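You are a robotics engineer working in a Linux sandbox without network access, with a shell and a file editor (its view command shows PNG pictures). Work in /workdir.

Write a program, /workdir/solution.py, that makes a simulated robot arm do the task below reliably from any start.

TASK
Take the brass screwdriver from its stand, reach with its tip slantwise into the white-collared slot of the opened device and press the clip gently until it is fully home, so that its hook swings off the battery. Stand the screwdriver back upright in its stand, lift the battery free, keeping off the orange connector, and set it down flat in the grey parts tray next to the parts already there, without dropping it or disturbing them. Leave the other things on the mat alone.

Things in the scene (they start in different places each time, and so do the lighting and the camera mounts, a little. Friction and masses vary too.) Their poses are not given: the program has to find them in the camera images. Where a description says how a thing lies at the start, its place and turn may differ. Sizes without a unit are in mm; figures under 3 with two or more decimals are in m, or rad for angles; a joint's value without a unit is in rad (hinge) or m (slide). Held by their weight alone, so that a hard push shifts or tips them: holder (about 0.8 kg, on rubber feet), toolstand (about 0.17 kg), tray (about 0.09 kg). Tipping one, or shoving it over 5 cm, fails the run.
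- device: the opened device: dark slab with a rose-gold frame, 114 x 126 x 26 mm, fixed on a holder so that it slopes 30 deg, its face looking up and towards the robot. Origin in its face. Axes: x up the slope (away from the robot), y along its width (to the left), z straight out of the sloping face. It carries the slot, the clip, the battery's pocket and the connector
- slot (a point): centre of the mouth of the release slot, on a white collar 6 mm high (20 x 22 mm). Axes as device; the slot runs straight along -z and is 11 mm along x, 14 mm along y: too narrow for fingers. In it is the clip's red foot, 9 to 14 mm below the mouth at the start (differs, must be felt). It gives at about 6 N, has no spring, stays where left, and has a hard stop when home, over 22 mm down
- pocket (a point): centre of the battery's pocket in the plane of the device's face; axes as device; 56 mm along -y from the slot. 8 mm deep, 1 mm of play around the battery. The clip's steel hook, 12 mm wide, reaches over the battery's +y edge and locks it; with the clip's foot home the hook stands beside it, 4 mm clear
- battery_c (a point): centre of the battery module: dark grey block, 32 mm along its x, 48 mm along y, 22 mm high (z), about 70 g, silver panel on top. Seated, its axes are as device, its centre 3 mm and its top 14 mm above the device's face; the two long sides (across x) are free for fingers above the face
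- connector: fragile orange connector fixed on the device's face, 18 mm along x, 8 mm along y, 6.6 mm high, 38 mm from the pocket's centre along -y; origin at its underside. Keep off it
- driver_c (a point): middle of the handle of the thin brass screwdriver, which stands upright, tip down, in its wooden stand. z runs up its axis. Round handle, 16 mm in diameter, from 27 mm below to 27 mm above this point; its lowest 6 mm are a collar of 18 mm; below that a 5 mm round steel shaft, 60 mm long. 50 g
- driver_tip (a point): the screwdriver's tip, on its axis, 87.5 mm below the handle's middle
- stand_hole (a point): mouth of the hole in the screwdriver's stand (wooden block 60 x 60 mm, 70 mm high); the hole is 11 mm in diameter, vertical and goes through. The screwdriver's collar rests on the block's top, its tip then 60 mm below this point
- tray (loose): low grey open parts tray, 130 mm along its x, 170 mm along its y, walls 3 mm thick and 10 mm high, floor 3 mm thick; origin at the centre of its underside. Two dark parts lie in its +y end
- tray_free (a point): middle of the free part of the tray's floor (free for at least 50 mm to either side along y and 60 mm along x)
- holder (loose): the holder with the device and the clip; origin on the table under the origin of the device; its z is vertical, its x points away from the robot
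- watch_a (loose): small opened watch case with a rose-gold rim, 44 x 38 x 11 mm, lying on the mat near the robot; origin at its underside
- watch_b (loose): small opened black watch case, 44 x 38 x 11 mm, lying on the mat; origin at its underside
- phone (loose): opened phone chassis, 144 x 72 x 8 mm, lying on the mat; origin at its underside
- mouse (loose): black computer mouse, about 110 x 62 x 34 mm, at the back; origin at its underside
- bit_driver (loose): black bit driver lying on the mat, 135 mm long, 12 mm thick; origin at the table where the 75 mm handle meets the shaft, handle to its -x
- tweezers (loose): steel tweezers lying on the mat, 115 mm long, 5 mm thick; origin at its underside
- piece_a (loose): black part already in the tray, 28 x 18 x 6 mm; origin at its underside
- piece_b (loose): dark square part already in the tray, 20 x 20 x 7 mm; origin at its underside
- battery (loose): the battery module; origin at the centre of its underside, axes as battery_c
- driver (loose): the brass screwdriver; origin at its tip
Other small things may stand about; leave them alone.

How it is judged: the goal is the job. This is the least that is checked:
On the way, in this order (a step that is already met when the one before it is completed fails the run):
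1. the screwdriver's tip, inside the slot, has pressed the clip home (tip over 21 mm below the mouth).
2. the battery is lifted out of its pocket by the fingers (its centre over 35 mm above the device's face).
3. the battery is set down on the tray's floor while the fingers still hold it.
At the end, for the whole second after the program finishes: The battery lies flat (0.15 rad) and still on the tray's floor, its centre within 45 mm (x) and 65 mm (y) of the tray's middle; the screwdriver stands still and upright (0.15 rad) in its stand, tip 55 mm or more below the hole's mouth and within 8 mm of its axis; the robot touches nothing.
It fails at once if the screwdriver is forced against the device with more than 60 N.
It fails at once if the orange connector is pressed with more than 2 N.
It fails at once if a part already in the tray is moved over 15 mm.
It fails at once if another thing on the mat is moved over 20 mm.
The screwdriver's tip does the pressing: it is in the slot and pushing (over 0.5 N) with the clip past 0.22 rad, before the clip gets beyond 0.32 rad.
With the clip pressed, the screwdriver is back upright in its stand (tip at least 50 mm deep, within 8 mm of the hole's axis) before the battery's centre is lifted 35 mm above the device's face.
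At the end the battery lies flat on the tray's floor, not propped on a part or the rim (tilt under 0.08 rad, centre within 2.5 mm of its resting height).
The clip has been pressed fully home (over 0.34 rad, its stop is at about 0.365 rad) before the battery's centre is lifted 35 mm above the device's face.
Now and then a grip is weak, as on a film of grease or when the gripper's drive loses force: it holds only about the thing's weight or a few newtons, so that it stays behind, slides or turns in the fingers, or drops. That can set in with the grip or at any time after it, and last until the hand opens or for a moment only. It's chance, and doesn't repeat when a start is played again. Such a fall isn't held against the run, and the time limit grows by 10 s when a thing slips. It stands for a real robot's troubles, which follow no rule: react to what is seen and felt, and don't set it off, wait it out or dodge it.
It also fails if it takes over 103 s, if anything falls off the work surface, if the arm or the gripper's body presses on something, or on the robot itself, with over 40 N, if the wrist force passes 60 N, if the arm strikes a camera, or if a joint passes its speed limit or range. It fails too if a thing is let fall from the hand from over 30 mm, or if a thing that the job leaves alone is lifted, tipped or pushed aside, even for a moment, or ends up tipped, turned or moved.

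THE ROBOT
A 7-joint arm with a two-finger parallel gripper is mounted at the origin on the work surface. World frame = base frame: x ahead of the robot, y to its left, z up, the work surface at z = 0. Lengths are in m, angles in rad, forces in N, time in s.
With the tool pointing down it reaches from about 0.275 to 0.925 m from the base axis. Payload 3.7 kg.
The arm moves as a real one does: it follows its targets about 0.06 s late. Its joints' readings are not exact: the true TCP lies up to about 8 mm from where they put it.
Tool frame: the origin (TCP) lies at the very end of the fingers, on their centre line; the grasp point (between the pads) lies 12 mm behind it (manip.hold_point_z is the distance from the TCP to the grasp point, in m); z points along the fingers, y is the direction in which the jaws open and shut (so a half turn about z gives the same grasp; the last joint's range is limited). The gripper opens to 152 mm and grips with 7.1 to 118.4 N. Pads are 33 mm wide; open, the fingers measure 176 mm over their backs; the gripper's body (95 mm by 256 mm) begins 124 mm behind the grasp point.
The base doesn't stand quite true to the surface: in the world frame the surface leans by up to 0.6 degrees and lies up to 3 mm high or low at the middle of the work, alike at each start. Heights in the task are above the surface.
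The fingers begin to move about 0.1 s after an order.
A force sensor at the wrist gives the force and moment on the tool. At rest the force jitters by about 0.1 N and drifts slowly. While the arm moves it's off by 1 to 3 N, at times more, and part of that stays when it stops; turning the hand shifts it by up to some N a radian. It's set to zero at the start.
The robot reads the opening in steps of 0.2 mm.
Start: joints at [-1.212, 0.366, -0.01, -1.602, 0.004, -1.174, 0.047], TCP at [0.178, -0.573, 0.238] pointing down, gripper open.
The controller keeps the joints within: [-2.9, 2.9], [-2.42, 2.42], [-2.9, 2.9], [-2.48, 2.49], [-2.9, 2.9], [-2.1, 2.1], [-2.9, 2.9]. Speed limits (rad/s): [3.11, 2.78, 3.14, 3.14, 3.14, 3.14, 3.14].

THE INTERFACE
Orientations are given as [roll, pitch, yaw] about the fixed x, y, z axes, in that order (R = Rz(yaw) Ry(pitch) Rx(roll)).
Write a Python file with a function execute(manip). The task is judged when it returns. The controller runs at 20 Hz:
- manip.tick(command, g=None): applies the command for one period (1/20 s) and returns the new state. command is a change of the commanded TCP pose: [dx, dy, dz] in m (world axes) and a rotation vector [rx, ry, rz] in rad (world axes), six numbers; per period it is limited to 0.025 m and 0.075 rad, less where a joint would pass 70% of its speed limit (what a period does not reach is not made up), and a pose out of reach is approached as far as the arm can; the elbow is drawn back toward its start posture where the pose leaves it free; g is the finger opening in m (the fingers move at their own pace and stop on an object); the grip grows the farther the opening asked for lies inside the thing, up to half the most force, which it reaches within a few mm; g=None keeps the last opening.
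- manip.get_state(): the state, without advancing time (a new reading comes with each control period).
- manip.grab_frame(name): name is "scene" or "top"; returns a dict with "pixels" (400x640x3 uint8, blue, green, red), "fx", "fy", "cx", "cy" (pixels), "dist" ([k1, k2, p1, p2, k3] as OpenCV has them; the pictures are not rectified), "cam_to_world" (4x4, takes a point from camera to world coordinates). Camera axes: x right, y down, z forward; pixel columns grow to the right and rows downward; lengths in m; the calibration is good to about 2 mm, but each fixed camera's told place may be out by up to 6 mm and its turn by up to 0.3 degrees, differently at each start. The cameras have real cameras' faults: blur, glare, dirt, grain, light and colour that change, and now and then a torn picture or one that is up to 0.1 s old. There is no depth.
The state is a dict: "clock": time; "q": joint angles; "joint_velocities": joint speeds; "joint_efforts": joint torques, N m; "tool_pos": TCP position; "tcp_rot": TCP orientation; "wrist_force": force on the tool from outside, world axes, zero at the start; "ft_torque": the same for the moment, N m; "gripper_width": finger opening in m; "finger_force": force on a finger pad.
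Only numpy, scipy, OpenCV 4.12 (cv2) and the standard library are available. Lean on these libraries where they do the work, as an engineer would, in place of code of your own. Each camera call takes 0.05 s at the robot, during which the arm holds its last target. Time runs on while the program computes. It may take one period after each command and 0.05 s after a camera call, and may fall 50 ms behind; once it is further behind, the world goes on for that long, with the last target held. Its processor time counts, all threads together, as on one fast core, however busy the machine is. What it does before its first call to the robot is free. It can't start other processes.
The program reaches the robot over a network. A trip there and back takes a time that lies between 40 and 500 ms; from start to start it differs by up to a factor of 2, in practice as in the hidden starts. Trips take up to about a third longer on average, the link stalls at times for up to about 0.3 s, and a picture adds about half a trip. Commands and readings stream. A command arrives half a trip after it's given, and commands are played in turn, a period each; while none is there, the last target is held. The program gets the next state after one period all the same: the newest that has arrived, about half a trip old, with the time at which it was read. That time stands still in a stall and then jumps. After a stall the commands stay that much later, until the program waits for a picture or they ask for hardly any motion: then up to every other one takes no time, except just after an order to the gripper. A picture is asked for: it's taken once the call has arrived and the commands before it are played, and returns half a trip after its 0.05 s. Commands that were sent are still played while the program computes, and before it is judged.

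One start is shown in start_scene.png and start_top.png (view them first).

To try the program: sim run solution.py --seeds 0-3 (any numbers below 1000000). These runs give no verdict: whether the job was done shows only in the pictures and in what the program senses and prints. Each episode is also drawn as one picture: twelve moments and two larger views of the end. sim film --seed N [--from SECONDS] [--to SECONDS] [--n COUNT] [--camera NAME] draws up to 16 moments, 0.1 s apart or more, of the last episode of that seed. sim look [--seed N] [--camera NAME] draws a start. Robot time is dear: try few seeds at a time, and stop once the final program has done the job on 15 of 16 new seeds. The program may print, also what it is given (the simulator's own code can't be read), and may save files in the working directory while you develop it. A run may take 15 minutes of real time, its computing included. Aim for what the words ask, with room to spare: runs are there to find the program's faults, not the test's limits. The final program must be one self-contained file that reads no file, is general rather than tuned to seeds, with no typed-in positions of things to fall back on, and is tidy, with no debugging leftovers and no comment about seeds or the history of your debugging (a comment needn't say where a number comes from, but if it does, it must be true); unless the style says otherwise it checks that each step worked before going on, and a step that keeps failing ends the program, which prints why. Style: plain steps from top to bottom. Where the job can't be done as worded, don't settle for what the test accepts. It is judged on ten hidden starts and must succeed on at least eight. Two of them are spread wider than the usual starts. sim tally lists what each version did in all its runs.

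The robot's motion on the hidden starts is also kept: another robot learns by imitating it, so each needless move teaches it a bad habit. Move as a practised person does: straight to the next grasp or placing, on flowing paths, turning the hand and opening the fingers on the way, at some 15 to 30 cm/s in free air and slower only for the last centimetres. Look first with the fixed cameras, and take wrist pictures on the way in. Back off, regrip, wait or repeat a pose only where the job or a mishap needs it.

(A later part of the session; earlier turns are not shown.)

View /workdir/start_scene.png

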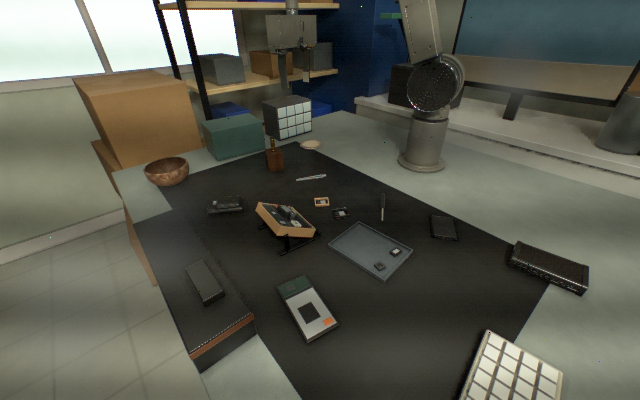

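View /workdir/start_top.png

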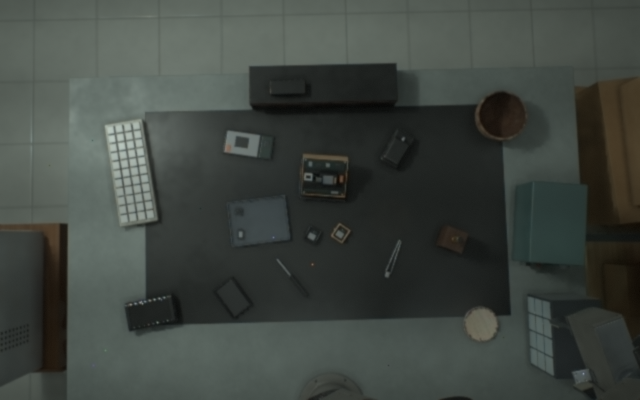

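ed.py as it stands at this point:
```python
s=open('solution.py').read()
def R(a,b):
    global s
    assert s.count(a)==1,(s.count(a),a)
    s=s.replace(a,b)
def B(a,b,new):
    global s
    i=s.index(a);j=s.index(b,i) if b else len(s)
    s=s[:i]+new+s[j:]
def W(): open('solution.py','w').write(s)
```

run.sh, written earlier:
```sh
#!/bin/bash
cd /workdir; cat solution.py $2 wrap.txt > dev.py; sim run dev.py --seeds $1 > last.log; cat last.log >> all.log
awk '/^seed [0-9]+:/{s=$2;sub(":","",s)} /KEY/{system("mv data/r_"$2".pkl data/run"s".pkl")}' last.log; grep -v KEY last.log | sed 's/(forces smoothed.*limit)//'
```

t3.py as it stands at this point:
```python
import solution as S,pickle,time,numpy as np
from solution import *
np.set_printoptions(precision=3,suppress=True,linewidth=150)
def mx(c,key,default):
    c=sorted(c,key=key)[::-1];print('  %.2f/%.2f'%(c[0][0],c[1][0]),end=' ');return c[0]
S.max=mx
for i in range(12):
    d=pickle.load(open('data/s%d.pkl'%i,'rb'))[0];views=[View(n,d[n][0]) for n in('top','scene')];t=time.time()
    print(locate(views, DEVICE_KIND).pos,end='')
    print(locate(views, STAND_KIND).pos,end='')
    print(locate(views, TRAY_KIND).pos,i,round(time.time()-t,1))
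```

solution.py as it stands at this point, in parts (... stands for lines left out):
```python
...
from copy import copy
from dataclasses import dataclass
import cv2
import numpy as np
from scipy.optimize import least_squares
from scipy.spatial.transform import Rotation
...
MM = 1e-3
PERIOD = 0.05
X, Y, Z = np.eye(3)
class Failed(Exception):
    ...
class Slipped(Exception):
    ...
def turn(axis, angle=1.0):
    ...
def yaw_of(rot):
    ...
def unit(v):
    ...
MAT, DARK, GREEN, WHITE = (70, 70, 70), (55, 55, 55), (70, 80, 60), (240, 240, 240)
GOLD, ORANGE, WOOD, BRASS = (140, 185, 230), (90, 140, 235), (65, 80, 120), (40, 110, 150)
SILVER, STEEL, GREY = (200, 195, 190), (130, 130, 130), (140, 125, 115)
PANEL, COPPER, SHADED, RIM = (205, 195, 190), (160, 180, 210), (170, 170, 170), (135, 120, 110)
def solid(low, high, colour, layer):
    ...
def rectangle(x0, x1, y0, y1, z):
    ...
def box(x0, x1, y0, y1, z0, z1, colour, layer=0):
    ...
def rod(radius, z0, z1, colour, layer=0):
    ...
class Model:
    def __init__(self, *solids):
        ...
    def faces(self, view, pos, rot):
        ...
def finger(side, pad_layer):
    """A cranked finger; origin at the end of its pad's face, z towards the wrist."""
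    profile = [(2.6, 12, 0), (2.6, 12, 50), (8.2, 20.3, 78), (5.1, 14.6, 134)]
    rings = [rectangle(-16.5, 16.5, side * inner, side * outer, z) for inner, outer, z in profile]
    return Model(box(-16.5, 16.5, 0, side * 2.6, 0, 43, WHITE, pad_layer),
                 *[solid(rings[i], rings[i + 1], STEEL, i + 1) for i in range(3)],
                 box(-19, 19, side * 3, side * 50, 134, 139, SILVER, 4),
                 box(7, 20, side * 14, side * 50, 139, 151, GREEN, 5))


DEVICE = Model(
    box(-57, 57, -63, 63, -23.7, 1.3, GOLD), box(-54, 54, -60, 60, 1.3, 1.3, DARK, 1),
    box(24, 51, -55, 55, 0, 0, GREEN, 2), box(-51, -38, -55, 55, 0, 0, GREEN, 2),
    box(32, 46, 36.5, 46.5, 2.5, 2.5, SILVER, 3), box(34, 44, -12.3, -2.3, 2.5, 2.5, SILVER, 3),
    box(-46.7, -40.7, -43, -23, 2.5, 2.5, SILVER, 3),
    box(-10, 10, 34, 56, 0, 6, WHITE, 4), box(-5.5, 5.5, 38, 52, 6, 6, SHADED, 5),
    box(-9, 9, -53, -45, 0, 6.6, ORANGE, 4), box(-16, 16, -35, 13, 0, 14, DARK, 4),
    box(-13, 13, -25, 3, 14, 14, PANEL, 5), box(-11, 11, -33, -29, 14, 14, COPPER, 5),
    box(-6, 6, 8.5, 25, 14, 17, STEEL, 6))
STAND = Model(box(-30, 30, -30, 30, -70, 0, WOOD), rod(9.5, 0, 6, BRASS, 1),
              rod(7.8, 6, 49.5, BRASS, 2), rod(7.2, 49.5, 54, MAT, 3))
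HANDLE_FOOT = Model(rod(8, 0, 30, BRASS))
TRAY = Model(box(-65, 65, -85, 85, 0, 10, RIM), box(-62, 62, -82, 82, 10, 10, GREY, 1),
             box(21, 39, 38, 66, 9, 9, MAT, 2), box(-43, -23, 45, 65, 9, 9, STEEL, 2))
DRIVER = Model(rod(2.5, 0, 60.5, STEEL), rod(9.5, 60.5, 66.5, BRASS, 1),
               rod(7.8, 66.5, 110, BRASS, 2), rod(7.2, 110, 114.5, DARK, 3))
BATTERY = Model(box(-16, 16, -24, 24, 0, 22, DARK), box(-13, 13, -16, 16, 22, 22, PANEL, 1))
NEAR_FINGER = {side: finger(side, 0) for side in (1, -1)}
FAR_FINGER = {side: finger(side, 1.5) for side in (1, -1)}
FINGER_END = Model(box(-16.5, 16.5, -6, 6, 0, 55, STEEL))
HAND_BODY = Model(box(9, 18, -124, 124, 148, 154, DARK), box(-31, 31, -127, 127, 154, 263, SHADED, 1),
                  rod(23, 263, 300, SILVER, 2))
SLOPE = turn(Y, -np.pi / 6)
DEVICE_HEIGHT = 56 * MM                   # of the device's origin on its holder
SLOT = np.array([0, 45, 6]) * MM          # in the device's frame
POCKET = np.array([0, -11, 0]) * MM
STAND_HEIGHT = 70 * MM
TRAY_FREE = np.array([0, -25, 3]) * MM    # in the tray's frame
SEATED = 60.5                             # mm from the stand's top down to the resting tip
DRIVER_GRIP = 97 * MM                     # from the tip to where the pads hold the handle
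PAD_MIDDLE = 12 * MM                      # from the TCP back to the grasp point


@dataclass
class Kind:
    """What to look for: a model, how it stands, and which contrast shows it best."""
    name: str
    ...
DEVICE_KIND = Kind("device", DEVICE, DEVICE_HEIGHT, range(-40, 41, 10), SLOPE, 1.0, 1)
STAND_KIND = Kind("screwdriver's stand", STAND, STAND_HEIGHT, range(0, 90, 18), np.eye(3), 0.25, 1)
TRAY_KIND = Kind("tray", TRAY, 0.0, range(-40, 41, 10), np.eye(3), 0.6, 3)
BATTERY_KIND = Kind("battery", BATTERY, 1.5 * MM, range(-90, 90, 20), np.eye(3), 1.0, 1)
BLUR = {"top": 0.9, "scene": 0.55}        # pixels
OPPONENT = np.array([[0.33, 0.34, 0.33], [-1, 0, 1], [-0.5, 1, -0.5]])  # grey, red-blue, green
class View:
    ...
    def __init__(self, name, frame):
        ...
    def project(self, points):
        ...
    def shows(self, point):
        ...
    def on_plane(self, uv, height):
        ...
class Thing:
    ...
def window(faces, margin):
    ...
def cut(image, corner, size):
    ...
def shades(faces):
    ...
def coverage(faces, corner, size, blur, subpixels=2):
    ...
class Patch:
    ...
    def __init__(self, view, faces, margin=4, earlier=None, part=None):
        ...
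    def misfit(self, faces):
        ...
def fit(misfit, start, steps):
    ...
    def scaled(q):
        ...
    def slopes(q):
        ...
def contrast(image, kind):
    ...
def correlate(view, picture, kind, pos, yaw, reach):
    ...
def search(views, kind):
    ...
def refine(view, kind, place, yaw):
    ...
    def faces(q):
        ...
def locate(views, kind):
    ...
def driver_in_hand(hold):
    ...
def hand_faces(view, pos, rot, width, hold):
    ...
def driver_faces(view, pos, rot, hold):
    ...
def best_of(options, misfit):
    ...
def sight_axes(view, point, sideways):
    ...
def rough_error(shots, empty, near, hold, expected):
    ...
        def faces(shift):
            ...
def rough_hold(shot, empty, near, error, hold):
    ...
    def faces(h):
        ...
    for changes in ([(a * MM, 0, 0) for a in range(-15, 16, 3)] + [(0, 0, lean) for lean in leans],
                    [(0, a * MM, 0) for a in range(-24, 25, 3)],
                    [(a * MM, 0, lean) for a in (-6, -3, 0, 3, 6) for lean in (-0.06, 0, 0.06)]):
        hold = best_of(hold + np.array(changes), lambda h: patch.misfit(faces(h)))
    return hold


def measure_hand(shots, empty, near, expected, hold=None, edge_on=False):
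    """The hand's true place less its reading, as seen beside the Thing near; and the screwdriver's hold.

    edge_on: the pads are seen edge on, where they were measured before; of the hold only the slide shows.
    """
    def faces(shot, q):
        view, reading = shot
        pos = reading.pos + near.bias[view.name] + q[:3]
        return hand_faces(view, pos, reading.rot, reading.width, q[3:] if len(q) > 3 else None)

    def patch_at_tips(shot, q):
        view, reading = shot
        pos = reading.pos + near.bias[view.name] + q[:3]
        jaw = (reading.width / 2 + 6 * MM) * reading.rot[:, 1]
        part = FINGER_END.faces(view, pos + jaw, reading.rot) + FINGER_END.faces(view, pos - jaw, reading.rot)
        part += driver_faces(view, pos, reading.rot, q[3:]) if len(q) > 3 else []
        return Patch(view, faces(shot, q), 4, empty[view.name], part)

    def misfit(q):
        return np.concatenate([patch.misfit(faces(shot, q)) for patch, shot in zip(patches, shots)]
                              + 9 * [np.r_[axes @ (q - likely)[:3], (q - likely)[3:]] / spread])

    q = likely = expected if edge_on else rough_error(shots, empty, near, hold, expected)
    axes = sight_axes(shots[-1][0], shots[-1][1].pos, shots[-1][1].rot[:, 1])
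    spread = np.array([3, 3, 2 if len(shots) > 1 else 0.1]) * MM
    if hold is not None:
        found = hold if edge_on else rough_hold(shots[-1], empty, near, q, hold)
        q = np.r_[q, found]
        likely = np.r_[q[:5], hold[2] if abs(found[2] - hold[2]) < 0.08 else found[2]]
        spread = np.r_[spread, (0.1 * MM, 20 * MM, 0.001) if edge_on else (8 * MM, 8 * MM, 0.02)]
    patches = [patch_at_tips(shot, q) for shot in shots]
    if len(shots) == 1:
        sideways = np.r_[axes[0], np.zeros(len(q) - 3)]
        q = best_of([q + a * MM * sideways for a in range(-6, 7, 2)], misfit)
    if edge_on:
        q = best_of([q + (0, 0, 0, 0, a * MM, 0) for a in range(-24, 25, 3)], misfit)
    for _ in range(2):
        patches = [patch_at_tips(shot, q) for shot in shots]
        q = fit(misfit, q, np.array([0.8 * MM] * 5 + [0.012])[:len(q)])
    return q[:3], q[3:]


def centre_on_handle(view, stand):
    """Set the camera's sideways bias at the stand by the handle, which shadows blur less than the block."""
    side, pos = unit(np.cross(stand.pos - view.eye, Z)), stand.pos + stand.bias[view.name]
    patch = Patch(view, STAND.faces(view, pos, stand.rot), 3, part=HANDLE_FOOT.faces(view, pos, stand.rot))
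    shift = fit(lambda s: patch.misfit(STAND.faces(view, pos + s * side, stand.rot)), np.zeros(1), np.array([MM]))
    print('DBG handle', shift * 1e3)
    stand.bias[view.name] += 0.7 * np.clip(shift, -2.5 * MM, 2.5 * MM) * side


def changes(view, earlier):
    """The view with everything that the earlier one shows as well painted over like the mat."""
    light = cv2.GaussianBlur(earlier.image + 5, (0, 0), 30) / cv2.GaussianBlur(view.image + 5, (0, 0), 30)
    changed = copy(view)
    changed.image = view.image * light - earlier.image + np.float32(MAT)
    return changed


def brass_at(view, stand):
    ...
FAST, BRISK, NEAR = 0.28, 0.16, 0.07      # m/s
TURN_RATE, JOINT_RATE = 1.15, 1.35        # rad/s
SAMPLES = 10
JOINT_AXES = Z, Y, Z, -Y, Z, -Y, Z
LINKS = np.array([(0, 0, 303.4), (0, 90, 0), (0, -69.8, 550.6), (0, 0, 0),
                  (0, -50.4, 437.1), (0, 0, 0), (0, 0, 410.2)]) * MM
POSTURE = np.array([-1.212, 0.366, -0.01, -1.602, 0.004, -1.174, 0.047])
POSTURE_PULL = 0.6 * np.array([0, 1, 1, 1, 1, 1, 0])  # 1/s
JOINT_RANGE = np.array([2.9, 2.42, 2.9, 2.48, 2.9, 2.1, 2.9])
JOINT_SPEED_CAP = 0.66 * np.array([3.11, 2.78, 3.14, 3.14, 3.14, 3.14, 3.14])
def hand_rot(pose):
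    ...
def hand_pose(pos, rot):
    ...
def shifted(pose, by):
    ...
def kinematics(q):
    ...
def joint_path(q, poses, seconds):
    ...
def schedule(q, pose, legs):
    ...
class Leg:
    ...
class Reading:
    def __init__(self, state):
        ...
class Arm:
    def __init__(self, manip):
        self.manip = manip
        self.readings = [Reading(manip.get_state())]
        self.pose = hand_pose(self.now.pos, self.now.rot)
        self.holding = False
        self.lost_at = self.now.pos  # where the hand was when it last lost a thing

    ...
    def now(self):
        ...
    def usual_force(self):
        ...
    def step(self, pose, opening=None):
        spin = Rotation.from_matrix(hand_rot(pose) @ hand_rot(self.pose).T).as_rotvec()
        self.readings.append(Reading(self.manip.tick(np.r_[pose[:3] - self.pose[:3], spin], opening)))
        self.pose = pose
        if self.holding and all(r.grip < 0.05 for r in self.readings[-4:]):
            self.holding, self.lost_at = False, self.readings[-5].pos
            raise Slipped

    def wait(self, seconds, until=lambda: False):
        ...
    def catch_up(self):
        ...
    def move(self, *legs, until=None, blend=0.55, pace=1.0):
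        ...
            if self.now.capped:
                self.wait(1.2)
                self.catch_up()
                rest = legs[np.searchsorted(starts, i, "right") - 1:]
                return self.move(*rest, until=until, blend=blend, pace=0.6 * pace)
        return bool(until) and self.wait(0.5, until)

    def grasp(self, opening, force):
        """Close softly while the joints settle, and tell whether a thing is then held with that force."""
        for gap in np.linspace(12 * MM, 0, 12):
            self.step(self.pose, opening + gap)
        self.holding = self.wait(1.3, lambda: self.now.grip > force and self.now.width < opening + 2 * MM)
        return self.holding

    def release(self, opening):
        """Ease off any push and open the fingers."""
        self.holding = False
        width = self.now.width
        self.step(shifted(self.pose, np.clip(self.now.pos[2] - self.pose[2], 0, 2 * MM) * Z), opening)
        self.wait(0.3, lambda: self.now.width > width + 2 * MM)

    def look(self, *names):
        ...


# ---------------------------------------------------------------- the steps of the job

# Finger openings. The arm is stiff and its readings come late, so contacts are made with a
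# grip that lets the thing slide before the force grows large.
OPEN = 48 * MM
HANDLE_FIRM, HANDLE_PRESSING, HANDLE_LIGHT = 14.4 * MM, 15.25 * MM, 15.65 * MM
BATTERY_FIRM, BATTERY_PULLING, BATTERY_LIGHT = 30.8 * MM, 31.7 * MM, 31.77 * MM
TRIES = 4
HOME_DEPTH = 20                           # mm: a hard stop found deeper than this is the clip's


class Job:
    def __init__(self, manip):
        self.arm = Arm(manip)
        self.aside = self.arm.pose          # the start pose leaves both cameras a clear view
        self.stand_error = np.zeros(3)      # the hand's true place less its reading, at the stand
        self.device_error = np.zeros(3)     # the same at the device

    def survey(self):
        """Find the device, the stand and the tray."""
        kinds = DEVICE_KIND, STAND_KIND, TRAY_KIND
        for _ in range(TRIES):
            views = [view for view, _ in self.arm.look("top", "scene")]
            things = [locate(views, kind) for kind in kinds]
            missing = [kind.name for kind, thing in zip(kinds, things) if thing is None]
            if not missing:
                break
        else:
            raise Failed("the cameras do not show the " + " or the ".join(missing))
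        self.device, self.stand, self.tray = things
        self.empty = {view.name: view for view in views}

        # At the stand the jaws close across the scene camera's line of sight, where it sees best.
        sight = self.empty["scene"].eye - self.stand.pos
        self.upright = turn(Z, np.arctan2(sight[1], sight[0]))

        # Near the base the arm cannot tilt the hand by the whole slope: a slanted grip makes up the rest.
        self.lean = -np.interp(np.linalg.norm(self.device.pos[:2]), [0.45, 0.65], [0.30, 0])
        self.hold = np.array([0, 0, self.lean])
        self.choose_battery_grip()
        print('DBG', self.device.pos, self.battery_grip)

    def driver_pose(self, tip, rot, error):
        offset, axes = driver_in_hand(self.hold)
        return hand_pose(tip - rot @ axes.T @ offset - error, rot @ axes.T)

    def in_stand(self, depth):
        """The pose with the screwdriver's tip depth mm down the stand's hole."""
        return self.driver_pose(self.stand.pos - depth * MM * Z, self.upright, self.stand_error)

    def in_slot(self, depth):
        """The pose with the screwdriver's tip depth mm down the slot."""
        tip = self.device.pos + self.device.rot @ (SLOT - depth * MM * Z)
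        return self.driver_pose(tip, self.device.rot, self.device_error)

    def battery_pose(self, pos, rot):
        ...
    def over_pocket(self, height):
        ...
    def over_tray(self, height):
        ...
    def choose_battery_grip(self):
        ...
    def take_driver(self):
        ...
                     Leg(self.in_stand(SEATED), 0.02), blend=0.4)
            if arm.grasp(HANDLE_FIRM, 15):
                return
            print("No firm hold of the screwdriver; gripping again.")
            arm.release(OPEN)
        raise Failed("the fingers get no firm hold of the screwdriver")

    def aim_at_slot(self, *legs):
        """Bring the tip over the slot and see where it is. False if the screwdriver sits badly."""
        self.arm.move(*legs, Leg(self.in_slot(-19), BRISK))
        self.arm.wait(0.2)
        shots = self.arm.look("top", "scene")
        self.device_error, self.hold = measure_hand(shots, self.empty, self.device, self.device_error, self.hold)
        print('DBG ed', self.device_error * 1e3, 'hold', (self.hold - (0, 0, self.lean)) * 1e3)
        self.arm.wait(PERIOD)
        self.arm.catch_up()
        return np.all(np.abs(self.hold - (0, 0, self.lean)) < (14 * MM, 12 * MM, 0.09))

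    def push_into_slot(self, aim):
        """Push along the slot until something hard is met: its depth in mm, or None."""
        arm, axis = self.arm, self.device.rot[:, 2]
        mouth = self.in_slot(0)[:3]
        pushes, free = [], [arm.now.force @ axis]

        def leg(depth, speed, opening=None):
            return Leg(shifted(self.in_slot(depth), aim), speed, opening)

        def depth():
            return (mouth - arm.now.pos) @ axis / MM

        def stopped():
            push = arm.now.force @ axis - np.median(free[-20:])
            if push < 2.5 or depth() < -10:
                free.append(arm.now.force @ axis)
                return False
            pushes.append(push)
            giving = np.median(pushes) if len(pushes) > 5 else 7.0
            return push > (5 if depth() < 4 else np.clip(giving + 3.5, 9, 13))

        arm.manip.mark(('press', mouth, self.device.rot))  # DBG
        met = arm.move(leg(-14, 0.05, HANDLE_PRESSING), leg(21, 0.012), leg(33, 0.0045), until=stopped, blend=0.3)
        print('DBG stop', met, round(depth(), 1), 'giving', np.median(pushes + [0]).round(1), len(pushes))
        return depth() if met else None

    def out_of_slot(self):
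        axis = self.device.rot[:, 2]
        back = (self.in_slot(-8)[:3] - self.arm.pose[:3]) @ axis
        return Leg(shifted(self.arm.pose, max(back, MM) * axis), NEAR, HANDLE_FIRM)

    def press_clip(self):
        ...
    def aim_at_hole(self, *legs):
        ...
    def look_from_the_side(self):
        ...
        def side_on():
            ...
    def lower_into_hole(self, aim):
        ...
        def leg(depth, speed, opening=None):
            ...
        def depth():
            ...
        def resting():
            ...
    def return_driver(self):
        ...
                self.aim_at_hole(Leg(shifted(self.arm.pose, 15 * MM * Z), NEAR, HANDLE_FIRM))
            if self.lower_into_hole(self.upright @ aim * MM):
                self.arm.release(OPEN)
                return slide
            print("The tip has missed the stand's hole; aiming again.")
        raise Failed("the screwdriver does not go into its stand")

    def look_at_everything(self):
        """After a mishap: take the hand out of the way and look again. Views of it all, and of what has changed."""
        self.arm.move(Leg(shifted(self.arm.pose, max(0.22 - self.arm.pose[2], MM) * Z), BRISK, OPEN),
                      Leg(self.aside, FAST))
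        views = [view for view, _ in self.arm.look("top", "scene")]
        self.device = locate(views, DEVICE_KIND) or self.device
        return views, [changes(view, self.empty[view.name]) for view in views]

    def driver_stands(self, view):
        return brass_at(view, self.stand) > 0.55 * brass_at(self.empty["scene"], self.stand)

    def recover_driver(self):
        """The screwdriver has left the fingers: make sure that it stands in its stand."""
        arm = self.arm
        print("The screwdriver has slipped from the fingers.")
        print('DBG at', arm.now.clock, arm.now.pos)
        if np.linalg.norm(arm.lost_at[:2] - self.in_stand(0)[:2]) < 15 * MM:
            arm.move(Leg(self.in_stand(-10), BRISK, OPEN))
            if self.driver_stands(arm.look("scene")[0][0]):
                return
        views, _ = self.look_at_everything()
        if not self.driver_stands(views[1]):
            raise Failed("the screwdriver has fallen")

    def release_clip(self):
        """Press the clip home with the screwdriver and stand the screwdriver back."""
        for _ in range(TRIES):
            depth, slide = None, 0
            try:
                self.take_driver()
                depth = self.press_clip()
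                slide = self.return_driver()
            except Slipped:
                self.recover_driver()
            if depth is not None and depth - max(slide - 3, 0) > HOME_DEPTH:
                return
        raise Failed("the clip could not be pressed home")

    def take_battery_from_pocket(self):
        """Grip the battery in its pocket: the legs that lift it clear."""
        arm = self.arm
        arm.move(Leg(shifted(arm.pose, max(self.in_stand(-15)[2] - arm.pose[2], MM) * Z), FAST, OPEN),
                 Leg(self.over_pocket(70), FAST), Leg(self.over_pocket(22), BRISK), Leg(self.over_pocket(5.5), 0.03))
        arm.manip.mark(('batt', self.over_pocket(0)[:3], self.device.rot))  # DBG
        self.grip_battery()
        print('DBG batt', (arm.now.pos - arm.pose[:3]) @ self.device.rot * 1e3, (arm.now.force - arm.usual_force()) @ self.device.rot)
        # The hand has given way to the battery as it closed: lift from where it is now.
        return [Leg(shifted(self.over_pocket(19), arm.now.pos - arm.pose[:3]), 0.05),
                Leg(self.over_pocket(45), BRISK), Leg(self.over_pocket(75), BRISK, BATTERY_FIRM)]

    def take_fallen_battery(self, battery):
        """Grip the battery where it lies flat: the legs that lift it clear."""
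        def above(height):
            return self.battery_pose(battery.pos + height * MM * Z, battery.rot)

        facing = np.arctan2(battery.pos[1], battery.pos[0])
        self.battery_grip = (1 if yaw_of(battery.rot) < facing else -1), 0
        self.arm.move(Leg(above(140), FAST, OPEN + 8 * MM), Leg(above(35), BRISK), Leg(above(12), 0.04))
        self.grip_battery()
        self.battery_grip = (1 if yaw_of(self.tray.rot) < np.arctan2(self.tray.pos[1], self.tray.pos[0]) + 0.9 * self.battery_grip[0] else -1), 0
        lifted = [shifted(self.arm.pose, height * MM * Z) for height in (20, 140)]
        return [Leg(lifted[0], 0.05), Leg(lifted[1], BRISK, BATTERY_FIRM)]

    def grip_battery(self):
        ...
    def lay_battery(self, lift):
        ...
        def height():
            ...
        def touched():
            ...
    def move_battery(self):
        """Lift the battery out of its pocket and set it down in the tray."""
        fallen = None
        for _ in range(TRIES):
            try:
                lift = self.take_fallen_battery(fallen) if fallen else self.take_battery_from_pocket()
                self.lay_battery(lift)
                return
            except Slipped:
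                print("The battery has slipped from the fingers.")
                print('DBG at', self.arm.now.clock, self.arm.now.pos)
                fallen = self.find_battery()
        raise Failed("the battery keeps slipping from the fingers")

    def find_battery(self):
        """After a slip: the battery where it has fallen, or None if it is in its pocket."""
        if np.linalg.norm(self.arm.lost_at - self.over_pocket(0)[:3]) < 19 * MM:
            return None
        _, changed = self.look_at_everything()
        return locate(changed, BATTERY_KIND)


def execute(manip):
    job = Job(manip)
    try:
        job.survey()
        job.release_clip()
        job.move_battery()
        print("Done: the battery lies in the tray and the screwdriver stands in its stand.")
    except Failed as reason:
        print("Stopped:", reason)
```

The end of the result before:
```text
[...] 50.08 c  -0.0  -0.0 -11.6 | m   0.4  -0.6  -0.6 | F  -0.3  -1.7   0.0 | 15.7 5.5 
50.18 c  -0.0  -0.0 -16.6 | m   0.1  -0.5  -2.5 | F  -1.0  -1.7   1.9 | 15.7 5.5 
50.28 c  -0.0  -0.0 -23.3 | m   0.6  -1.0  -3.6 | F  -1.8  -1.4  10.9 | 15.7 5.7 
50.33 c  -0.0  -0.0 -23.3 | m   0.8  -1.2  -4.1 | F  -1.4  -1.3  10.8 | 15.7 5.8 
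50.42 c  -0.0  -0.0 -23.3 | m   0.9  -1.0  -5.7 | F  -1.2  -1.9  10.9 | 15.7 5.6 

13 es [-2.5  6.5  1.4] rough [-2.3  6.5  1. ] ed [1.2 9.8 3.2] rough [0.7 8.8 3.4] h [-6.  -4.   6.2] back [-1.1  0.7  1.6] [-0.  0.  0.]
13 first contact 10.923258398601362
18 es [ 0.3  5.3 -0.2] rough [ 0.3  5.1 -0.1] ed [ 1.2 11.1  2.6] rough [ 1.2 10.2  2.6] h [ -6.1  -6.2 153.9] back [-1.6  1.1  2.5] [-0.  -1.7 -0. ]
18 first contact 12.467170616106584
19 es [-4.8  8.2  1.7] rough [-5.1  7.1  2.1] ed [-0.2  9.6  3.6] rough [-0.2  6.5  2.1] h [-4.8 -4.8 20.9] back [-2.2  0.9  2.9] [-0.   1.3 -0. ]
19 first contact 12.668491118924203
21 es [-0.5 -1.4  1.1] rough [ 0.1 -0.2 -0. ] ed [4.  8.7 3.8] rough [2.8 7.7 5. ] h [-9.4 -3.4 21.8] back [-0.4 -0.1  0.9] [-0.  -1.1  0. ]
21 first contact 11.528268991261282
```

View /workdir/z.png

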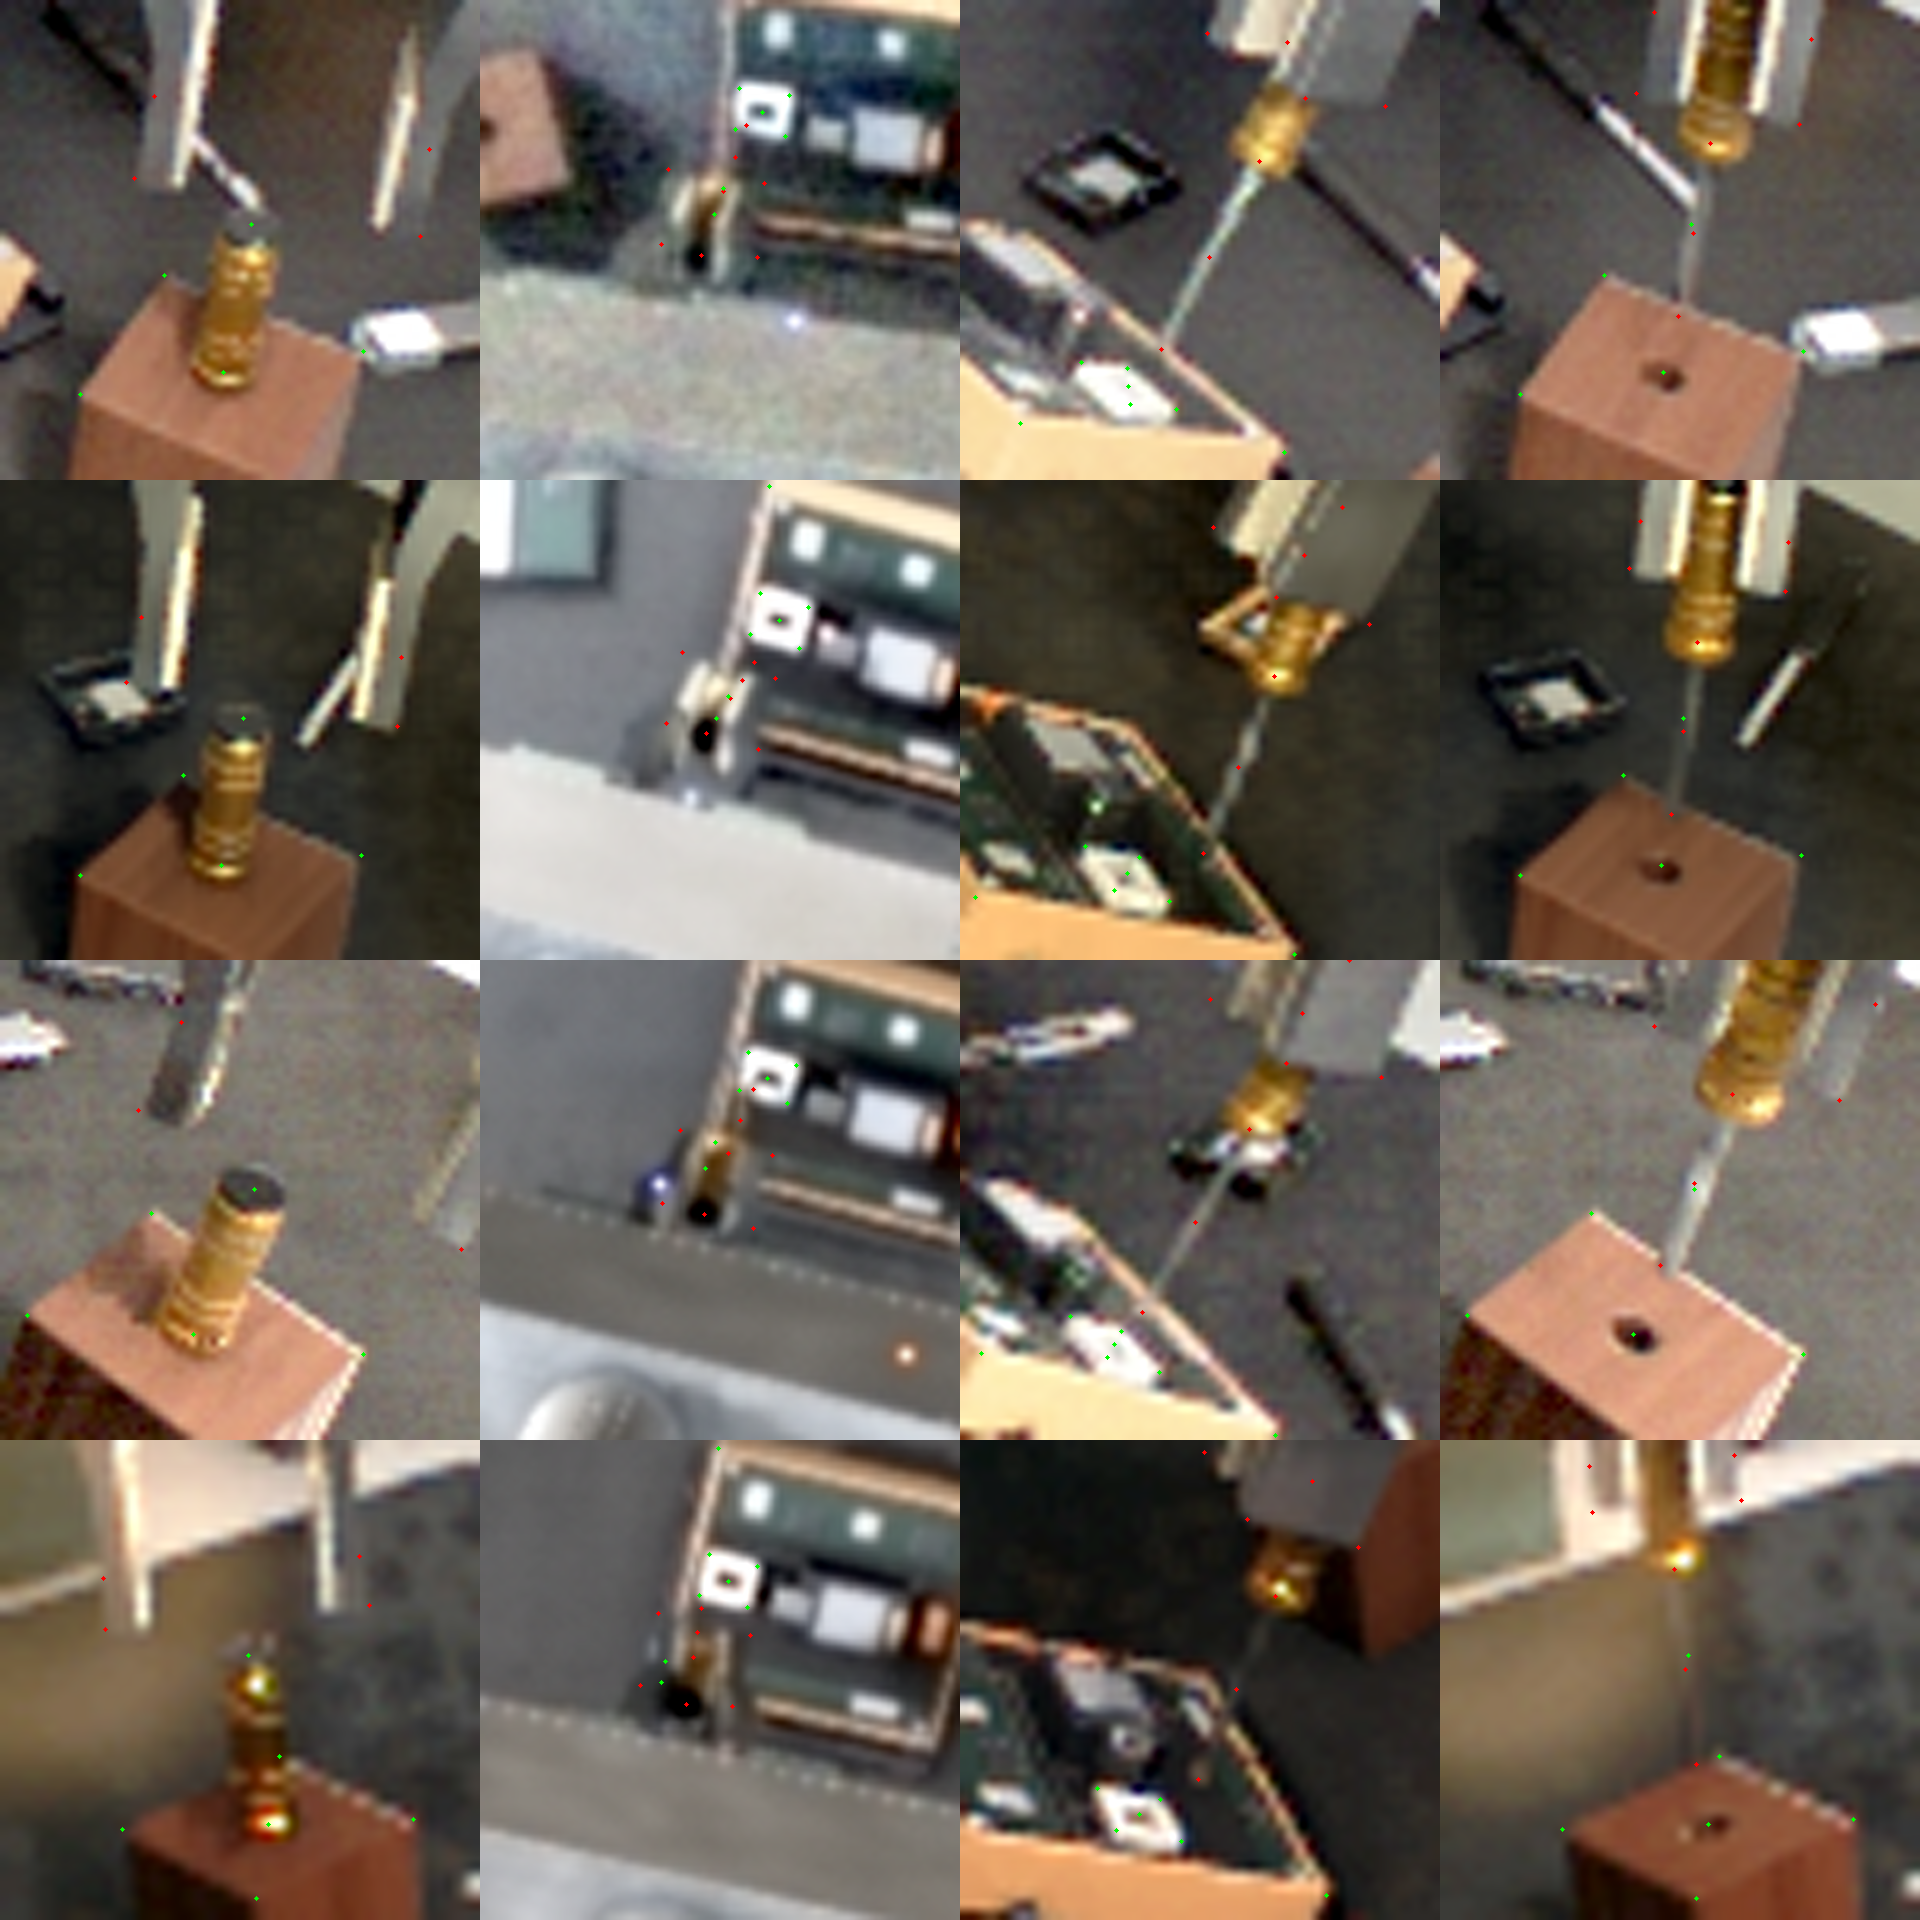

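```bash
cd /workdir; export OPENBLAS_NUM_THREADS=1; python3 - <<'E'
from ed import *
B("def measure_hand","    def faces(shot, q)",'''def measure_hand(shots, empty, near, expected, hold=None, error_known=False):
    """The hand's true place less its reading, as seen beside the Thing near; and the screwdriver's hold."""
''')
B("    q = likely = expected if edge_on","def changes",'''    axes = sight_axes(shots[-1][0], shots[-1][1].pos, shots[-1][1].rot[:, 1])
    if error_known:
        q, spread = expected, np.full(3, 0.05 * MM)
    else:
        q = rough_error(shots, empty, near, hold, expected)
        spread = np.array([3, 3, 2 if len(shots) > 1 else 0.1]) * MM
    likely = q
    if hold is not None:
        q = np.r_[q, rough_hold(shots[-1], empty, near, q, hold)]
        likely = np.r_[q[:5], hold[2] if abs(q[5] - hold[2]) < 0.08 else q[5]]
        spread = np.r_[spread, 8 * MM, 8 * MM, 0.03]
    for _ in range(2):
        patches = [patch_at_tips(shot, q) for shot in shots]
        q = fit(misfit, q, np.array([0.8 * MM] * 5 + [0.012])[:len(q)])
    return q[:3], q[3:]


def centre_stand(view, stand, model, part, limit):
    """Correct the stand's sideways place in this view by fitting part of the model."""
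    side, pos = unit(np.cross(stand.pos - view.eye, Z)), stand.pos + stand.bias[view.name]
    patch = Patch(view, model.faces(view, pos, stand.rot), 3, part=part.faces(view, pos, stand.rot))
    shift = fit(lambda s: patch.misfit(model.faces(view, pos + s * side, stand.rot)), np.zeros(1), np.array([MM]))
    print('DBG stand shift', shift * 1e3)
    stand.pos = stand.pos + np.clip(shift, -limit, limit) * side


''')
R("HANDLE_FOOT = ","EMPTY_STAND = Model(box(-30, 30, -30, 30, -70, 0, WOOD), rod(5.5, 0, 0, DARK, 1))\nHANDLE_FOOT = ")
R("DRIVER_GRIP = 97","DRIVER_GRIP = 99")
R("PAD_MIDDLE = ","SLIDE_ROOM = 19 * MM                      # how far the handle can then slide before its collar meets the pads\nPAD_MIDDLE = ")
R('''held."""


def turn''','''held."""

    def __init__(self, where=None):
        self.where = where  # the hand's place at the time, if known

    def near(self, point, distance, axes=3):
        return self.where is not None and np.linalg.norm(self.where[:axes] - point[:axes]) < distance


def turn''')
R("            self.holding, self.lost_at = False, self.readings[-5].pos\n            raise Slipped","            self.holding = False\n            raise Slipped(self.readings[-5].pos)")
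R("        self.lost_at = self.now.pos  # where the hand was when it last lost a thing\n","")
R("15.25 * MM","15.1 * MM")
R("self.stand_error = np.zeros(3) ","self.stand_error = USUAL_ERROR ");R("self.device_error = np.zeros(3) ","self.device_error = USUAL_ERROR ")
R("TRIES = 4\n","USUAL_ERROR = np.array([1, 6, 2.5]) * MM  # first guess at the hand's true place less its reading\nTRIES = 4\n")
R("        self.empty = {view.name: view for view in views}\n","        self.empty = {view.name: view for view in views}\n        centre_stand(views[1], self.stand, STAND, HANDLE_FOOT, 1.5 * MM)\n")
B("    def aim_at_slot","    def push_into_slot",'''    def aim_at_slot(self, *legs):
        """Bring the tip over the slot and see where hand and screwdriver are."""
        self.arm.move(*legs, Leg(self.in_slot(-19), BRISK))
        self.arm.wait(0.2)
        shots = self.arm.look("top", "scene")
        self.device_error, self.hold = measure_hand(shots, self.empty, self.device, self.device_error, self.hold)
        print('DBG ed', self.device_error * 1e3, 'hold', (self.hold - (0, 0, self.lean)) * 1e3)
        self.arm.wait(PERIOD)
        self.arm.catch_up()

    def sits_well(self):
        return np.all(np.abs(self.hold - (0, 0, self.lean)) < (14 * MM, 11 * MM, 0.09))

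''')
B("    def out_of_slot","    def look_at_everything",'''    def leave_slot(self):
        """Draw the tip out and see how the screwdriver now sits: how far it has slid up, in mm."""
        arm, before = self.arm, self.hold
        arm.move(Leg(self.in_slot(5), NEAR), Leg(self.in_slot(-19), NEAR, HANDLE_FIRM), blend=0.25)
        arm.wait(0.2)
        _, self.hold = measure_hand(arm.look("scene"), self.empty, self.device, self.device_error, before, True)
        print('DBG moved', (self.hold - before) * 1e3, 'tip', (driver_in_hand(self.hold)[0] - driver_in_hand(before)[0]) * 1e3)
        return (self.hold[1] - before[1]) / MM

    def press_clip(self):
        """Press the clip to its stop. False if the screwdriver must be gripped afresh first."""
        taken = self.in_stand(0)
        self.aim_at_slot(Leg(self.in_stand(-50), BRISK), Leg(self.in_slot(-60), FAST))

        # Where the screwdriver lies in the fingers tells how far off the hand was when it gripped.
        if self.sits_well():
            self.stand_error = self.stand.pos - taken[:3] - hand_rot(taken) @ driver_in_hand(self.hold)[0]
        else:
            self.stand_error = self.stand_error - self.hold[0] * hand_rot(taken)[:, 0]

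        for attempt, aim in enumerate([(0, 0, 0), (0, 0, 0), (4, 0, 0), (-4, 0, 0), (0, 5, 0), (0, -5, 0)]):
            if attempt and self.sits_well():
                self.aim_at_slot()
            if not self.sits_well():
                print("The screwdriver has shifted in the fingers; standing it back to grip it again.")
                return False
            depth = self.push_into_slot(self.device.rot @ aim * MM)
            slide = self.leave_slot()
            if depth is not None and depth - max(slide - 2, 0) > HOME_DEPTH:
                return True
            print("The tip has not reached the clip's stop.")
        raise Failed("the tip does not get down to the clip's stop")

    def aim_at_hole(self, *legs):
        """Over the stand, turn the pads flat to the scene camera and see how the screwdriver lies between them."""
        self.arm.move(*legs, Leg(self.in_stand(-20, SIDE_ON), BRISK))
        self.arm.wait(0.2)
        shots = self.arm.look("scene")
        _, self.hold = measure_hand(shots, self.empty, self.stand, self.stand_error, self.hold, True)
        centre_stand(shots[0][0], self.stand, EMPTY_STAND, EMPTY_STAND, 8 * MM)
        print('DBG side', (self.hold - (0, 0, self.lean)) * 1e3)

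    def lower_into_hole(self, spin, aim, *approach):
        """Lower the screwdriver until it rests on something, and tell whether its tip is then down the hole."""
        arm, mouth = self.arm, self.in_stand(0, spin)[2]
        careful = np.clip((SLIDE_ROOM - self.hold[1]) / 1.3, 0.0025, 0.015)
        free = []

        def leg(depth, speed, opening=None):
            return Leg(shifted(self.in_stand(depth, spin), aim * MM * self.upright[:, 0]), speed, opening)

        def depth():
            return (mouth - arm.now.pos[2]) / MM

        def resting():
            if not free or depth() < -7:
                free.append(arm.now.force[2])
                return False
            return all(r.force[2] - np.median(free[-8:]) > 3.5 for r in arm.readings[-2:])

        def over_hole():
            return np.linalg.norm(arm.now.pos[:2] - leg(0, 0).pose[:2]) < 15 * MM

        def entered():
            return depth() > 5 and arm.now.force[2] - np.median(free[-8:]) < 2

        arm.manip.mark(('seat', leg(0, 0).pose[:3], self.upright))  # DBG
        arm.move(*approach, leg(-16, NEAR), leg(-5, 0.018, HANDLE_LIGHT), leg(20, careful),
                 until=lambda: over_hole() and (resting() or entered()))
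        print('DBG mouth', round(depth(), 1), (arm.now.pos - leg(0, 0).pose[:3]) @ self.upright[:, :2] * 1e3)
        if not over_hole() or not arm.wait(0.5, entered):
            return False
        arm.move(leg(54, NEAR), leg(68, min(careful, 0.01)), until=resting, blend=0.3)
        print('DBG seat', round(depth(), 1), round(arm.now.grip, 1))
        return depth() > 45

    def return_driver(self):
        """Stand the screwdriver back in its stand and let go."""
        arm, away = self.arm, Leg(self.in_slot(-60), BRISK)
        if self.sits_well():
            seated = self.lower_into_hole(0, 0, away, Leg(self.in_stand(-50), FAST))
        else:
            self.aim_at_hole(away, Leg(self.in_stand(-50, SIDE_ON), FAST))
            seated = self.lower_into_hole(SIDE_ON, 0)
        aims = [0, 4, -4, 8, -8]  # mm along the line of sight, which the camera cannot judge
        while not seated:
            if not aims:
                raise Failed("the screwdriver does not go into its stand")
            print("The tip has missed the stand's hole; aiming again.")
            self.aim_at_hole(arm.rise(self.in_stand(-18)[2], NEAR))
            seated = self.lower_into_hole(SIDE_ON, aims.pop(0))
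        arm.release(OPEN)

''')
B("    def in_stand","    def in_slot",'''    def in_stand(self, depth, spin=0.0):
        """The pose with the screwdriver's tip depth mm down the stand's hole."""
        return self.driver_pose(self.stand.pos - depth * MM * Z, self.upright @ turn(Z, spin), self.stand_error)

''')
R("TRIES = 4\n","SIDE_ON = -1.35                           # turn at the stand that shows the scene camera the pads' flat side\nTRIES = 4\n")
R("    def grasp(",'''    def rise(self, height, speed, opening=None):
        """A leg straight up to at least the given height."""
        return Leg(shifted(self.pose, max(height - self.pose[2], MM) * Z), speed, opening)

    def grasp(''')
B("    def look_at_everything","    def take_battery_from_pocket",'''    def look_at_everything(self):
        """After a mishap: take the hand out of the way and look with both cameras."""
        self.arm.move(self.arm.rise(0.2, BRISK, OPEN), Leg(self.aside, FAST))
        return [view for view, _ in self.arm.look("top", "scene")]

    def find_driver(self, slip):
        """After a slip: make sure that the screwdriver is in its stand."""
        def stands(view):
            return brass_at(view, self.stand) > 0.55 * brass_at(self.empty["scene"], self.stand)

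        if slip.near(self.in_stand(0), 30 * MM, axes=2):
            self.hold = np.array([0, 0, self.lean])
            self.arm.move(self.arm.rise(self.in_stand(0)[2], BRISK, OPEN), Leg(self.in_stand(0), BRISK))
            if stands(self.arm.look("scene")[0][0]):
                return
        if not stands(self.look_at_everything()[1]):
            raise Failed("the screwdriver has fallen outside its stand")

    def release_clip(self):
        """Press the clip home with the screwdriver and stand the screwdriver back."""
        for _ in range(TRIES):
            pressed = False
            try:
                self.take_driver()
                pressed = self.press_clip()
                self.return_driver()
            except Slipped as slip:
                print("The screwdriver has slipped from the fingers.")
                self.find_driver(slip)
            if pressed:
                return
        raise Failed("the clip could not be pressed home")

''')
R("""Leg(shifted(arm.pose, max(self.in_stand(-15)[2] - arm.pose[2], MM) * Z), FAST, OPEN),
                 Leg(self.over_pocket(70), FAST), Leg""","""*way_in, Leg""")
R('''lift it clear."""
        arm = self.arm
''','''lift it clear."""
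        arm = self.arm
        way_in = [Leg(self.over_pocket(70), FAST, OPEN)]
        if np.linalg.norm(arm.pose[:2] - self.stand.pos[:2]) < 50 * MM:
            way_in.insert(0, arm.rise(self.stand.pos[2] + 100 * MM, FAST))
''')
B("        facing = np.arctan2(battery","        self.arm.move(Leg(above(140)",'''        self.battery_grip = (1 if self.tray.pos[1] > 0 else -1), 0
        if hand_rot(above(0))[:, 0] @ battery.pos < 0:
            battery.rot = battery.rot @ turn(Z, np.pi)
''')
B("        self.battery_grip = (1 if yaw_of(self.tray.rot)","        lifted =","")
B("            except Slipped:\n                print(\"The battery","def execute",'''            except Slipped as slip:
                print("The battery has slipped from the fingers.")
                fallen = self.find_battery(slip)
        raise Failed("the battery keeps slipping from the fingers")

    def find_battery(self, slip):
        """After a slip: the battery where it has fallen, or None if it is in its pocket."""
        def panel_brightness(view):
            panel = self.device.pos + self.device.bias["top"] + self.device.rot @ (POCKET + 14 * MM * Z)
            spot = view.project(panel)[0].tolist()
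            return cv2.getRectSubPix(view.image, (5, 5), spot).mean() - np.median(
                cv2.getRectSubPix(view.image, (31, 31), spot))

        if slip.near(self.over_pocket(0), 19 * MM):
            return None
        views = self.look_at_everything()
        if panel_brightness(views[0]) > 0.5 * panel_brightness(self.empty["top"]):
            return None
        battery = locate([changes(view, self.empty[view.name]) for view in views], BATTERY_KIND)
        print('DBG fallen', battery)
        if battery is None or np.linalg.norm((battery.pos - self.device.pos)[:2]) < 100 * MM:
            raise Failed("the battery has fallen and does not lie flat where the fingers can reach it")
        return battery


''')
W()
E
python3 -c "import solution" && ./run.sh 13 | grep -v "drawn\|printed"; grep -q Traceback last.log || ./run.sh 18,8,22,23,24,25 | grep -v "drawn\|printed"
```

```text
seed 13: ran (38.53 s, 1.72 s of it while the program computed)
  peaks : {'wrist_N': 20.95, 'joint_speed': 0.44}
    DBG stand shift [0.135]
    DBG [0.559 0.125 0.056] (1, 0)
    DBG es [-2.609  6.552  4.166]
    DBG ed [0.567 9.341 3.213] hold [-2.563 -1.577  3.377]
    DBG stop True 26.2 giving 6.1 42
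    DBG moved [ 0.347  0.514 32.963] tip [-2.994  0.     0.196]
    DBG mouth 6.3 [-0.184 -0.386]
    DBG seat 59.7 5.5
    DBG batt [ 0.076 -0.678  0.352] [-0.986 -0.047 -0.524]
    DBG floor 14.6 9.4 35.3417
    Done: the battery lies in the tray and the screwdriver stands in its stand.
1 run
seed 18: ran (38.16 s, 2.32 s of it while the program computed)
  peaks : {'wrist_N': 17.33, 'joint_speed': 0.43}
    DBG stand shift [0.094]
    DBG [0.645 0.071 0.056] (1, 0)
    DBG es [0.451 6.454 2.568]
    DBG ed [ 3.213 11.748  3.352] hold [-2.203 -0.794  4.108]
    DBG stop True 24.5 giving 6.0 33
    DBG moved [-1.23  -2.259  8.704] tip [-2.123  0.    -2.254]
    DBG mouth 5.4 [-0.265 -0.368]
    DBG seat 62.5 5.5
    DBG batt [ 0.764 -0.689 -0.059] [1.343 0.524 0.358]
    DBG floor 15.2 7.3 35.025
    Done: the battery lies in the tray and the screwdriver stands in its stand.
seed 8: ran (36.07 s, 1.88 s of it while the program computed)
  peaks : {'wrist_N': 21.63, 'joint_speed': 0.43}
    DBG stand shift [0.949]
    DBG [ 0.637 -0.073  0.056] (1, 0)
    DBG es [6.167 1.366 3.364]
    DBG ed [3.39  2.215 4.67 ] hold [4.244 1.849 0.879]
    DBG stop True 24.7 giving 6.4 34
    DBG moved [0.672 0.048 7.582] tip [-0.064  0.     0.042]
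    DBG mouth 5.5 [-0.8   -0.357]
    DBG seat 60.5 6.1
    DBG batt [2.936 0.29  0.175] [-2.485 -0.874 -0.834]
    DBG floor 16.4 9.6 32.9833
    Done: the battery lies in the tray and the screwdriver stands in its stand.
seed 22: ran (37.15 s, 1.83 s of it while the program computed)
  peaks : {'wrist_N': 25.18, 'joint_speed': 0.45}
    DBG stand shift [0.218]
    DBG [ 0.589 -0.023  0.056] (1, 0)
    DBG es [-2.673  6.452  4.844]
    DBG ed [-1.456  6.332  2.37 ] hold [ 0.705  3.27  -0.458]
    DBG stop True 24.9 giving 6.2 36
    DBG moved [ -0.452  -1.    -12.331] tip [ 0.827  0.    -0.88 ]
    DBG mouth 6.2 [-0.236 -0.459]
    DBG seat 61.2 5.5
    DBG batt [ 0.335 -0.541  0.619] [-0.666  0.105 -0.176]
    DBG floor 16.7 7.3 34.1083
    Done: the battery lies in the tray and the screwdriver stands in its stand.
seed 23: ran (38.27 s, 3.01 s of it while the program computed)
  peaks : {'wrist_N': 18.21, 'joint_speed': 0.45}
    DBG stand shift [0.374]
    DBG [0.562 0.05  0.056] (-1, 0)
    DBG es [-4.053  4.573  3.886]
    DBG ed [-2.478  6.031  3.577] hold [-1.904 -1.175 19.684]
    DBG stop True 24.7 giving 6.2 36
    DBG moved [-0.686 -1.149 -5.063] tip [-0.051  0.    -1.085]
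    DBG mouth 5.4 [-0.101  0.306]
    DBG seat 61.4 5.5
    DBG batt [ 0.315 -0.773  0.533] [-0.541  0.085 -0.505]
    DBG floor 15.6 8.7 35.2833
    Done: the battery lies in the tray and the screwdriver stands in its stand.
seed 24: ran (36.69 s, 1.62 s of it while the program computed)
  peaks : {'wrist_N': 17.17, 'joint_speed': 0.43}
    DBG stand shift [0.626]
    DBG [0.547 0.035 0.056] (1, 0)
    DBG es [-0.094  6.869  2.803]
    DBG ed [-1.167  9.948  2.425] hold [-3.415  0.117 14.101]
    DBG stop True 26.7 giving 5.9 44
    DBG moved [-0.544  0.082  5.354] tip [-1.079  0.     0.01 ]
    DBG mouth 5.3 [-0.394 -0.321]
    DBG seat 59.9 5.7
    DBG batt [-0.417 -0.632 -0.143] [-0.551 -0.123 -0.998]
    DBG floor 13.7 8.1 33.4583
    Done: the battery lies in the tray and the screwdriver stands in its stand.
seed 25: ran (37.96 s, 1.39 s of it while the program computed)
  peaks : {'wrist_N': 26.73, 'joint_speed': 0.43}
    DBG stand shift [-0.078]
    DBG [ 0.549 -0.025  0.056] (1, 0)
    DBG es [1.783 5.256 3.385]
    DBG ed [-1.605  4.644  1.854] hold [ 4.117  3.095 -0.939]
    DBG stop True 26.7 giving 5.8 42
    DBG moved [-0.389  0.488 19.262] tip [-2.282  0.     0.223]
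    DBG mouth 5.5 [-0.408 -0.283]
    DBG seat 59.6 6.0
    DBG batt [-0.74  -0.715 -0.626] [0.017 0.744 9.531]
    DBG floor 12.8 7.5 34.7583
    Done: the battery lies in the tray and the screwdriver stands in its stand.
6 run
```

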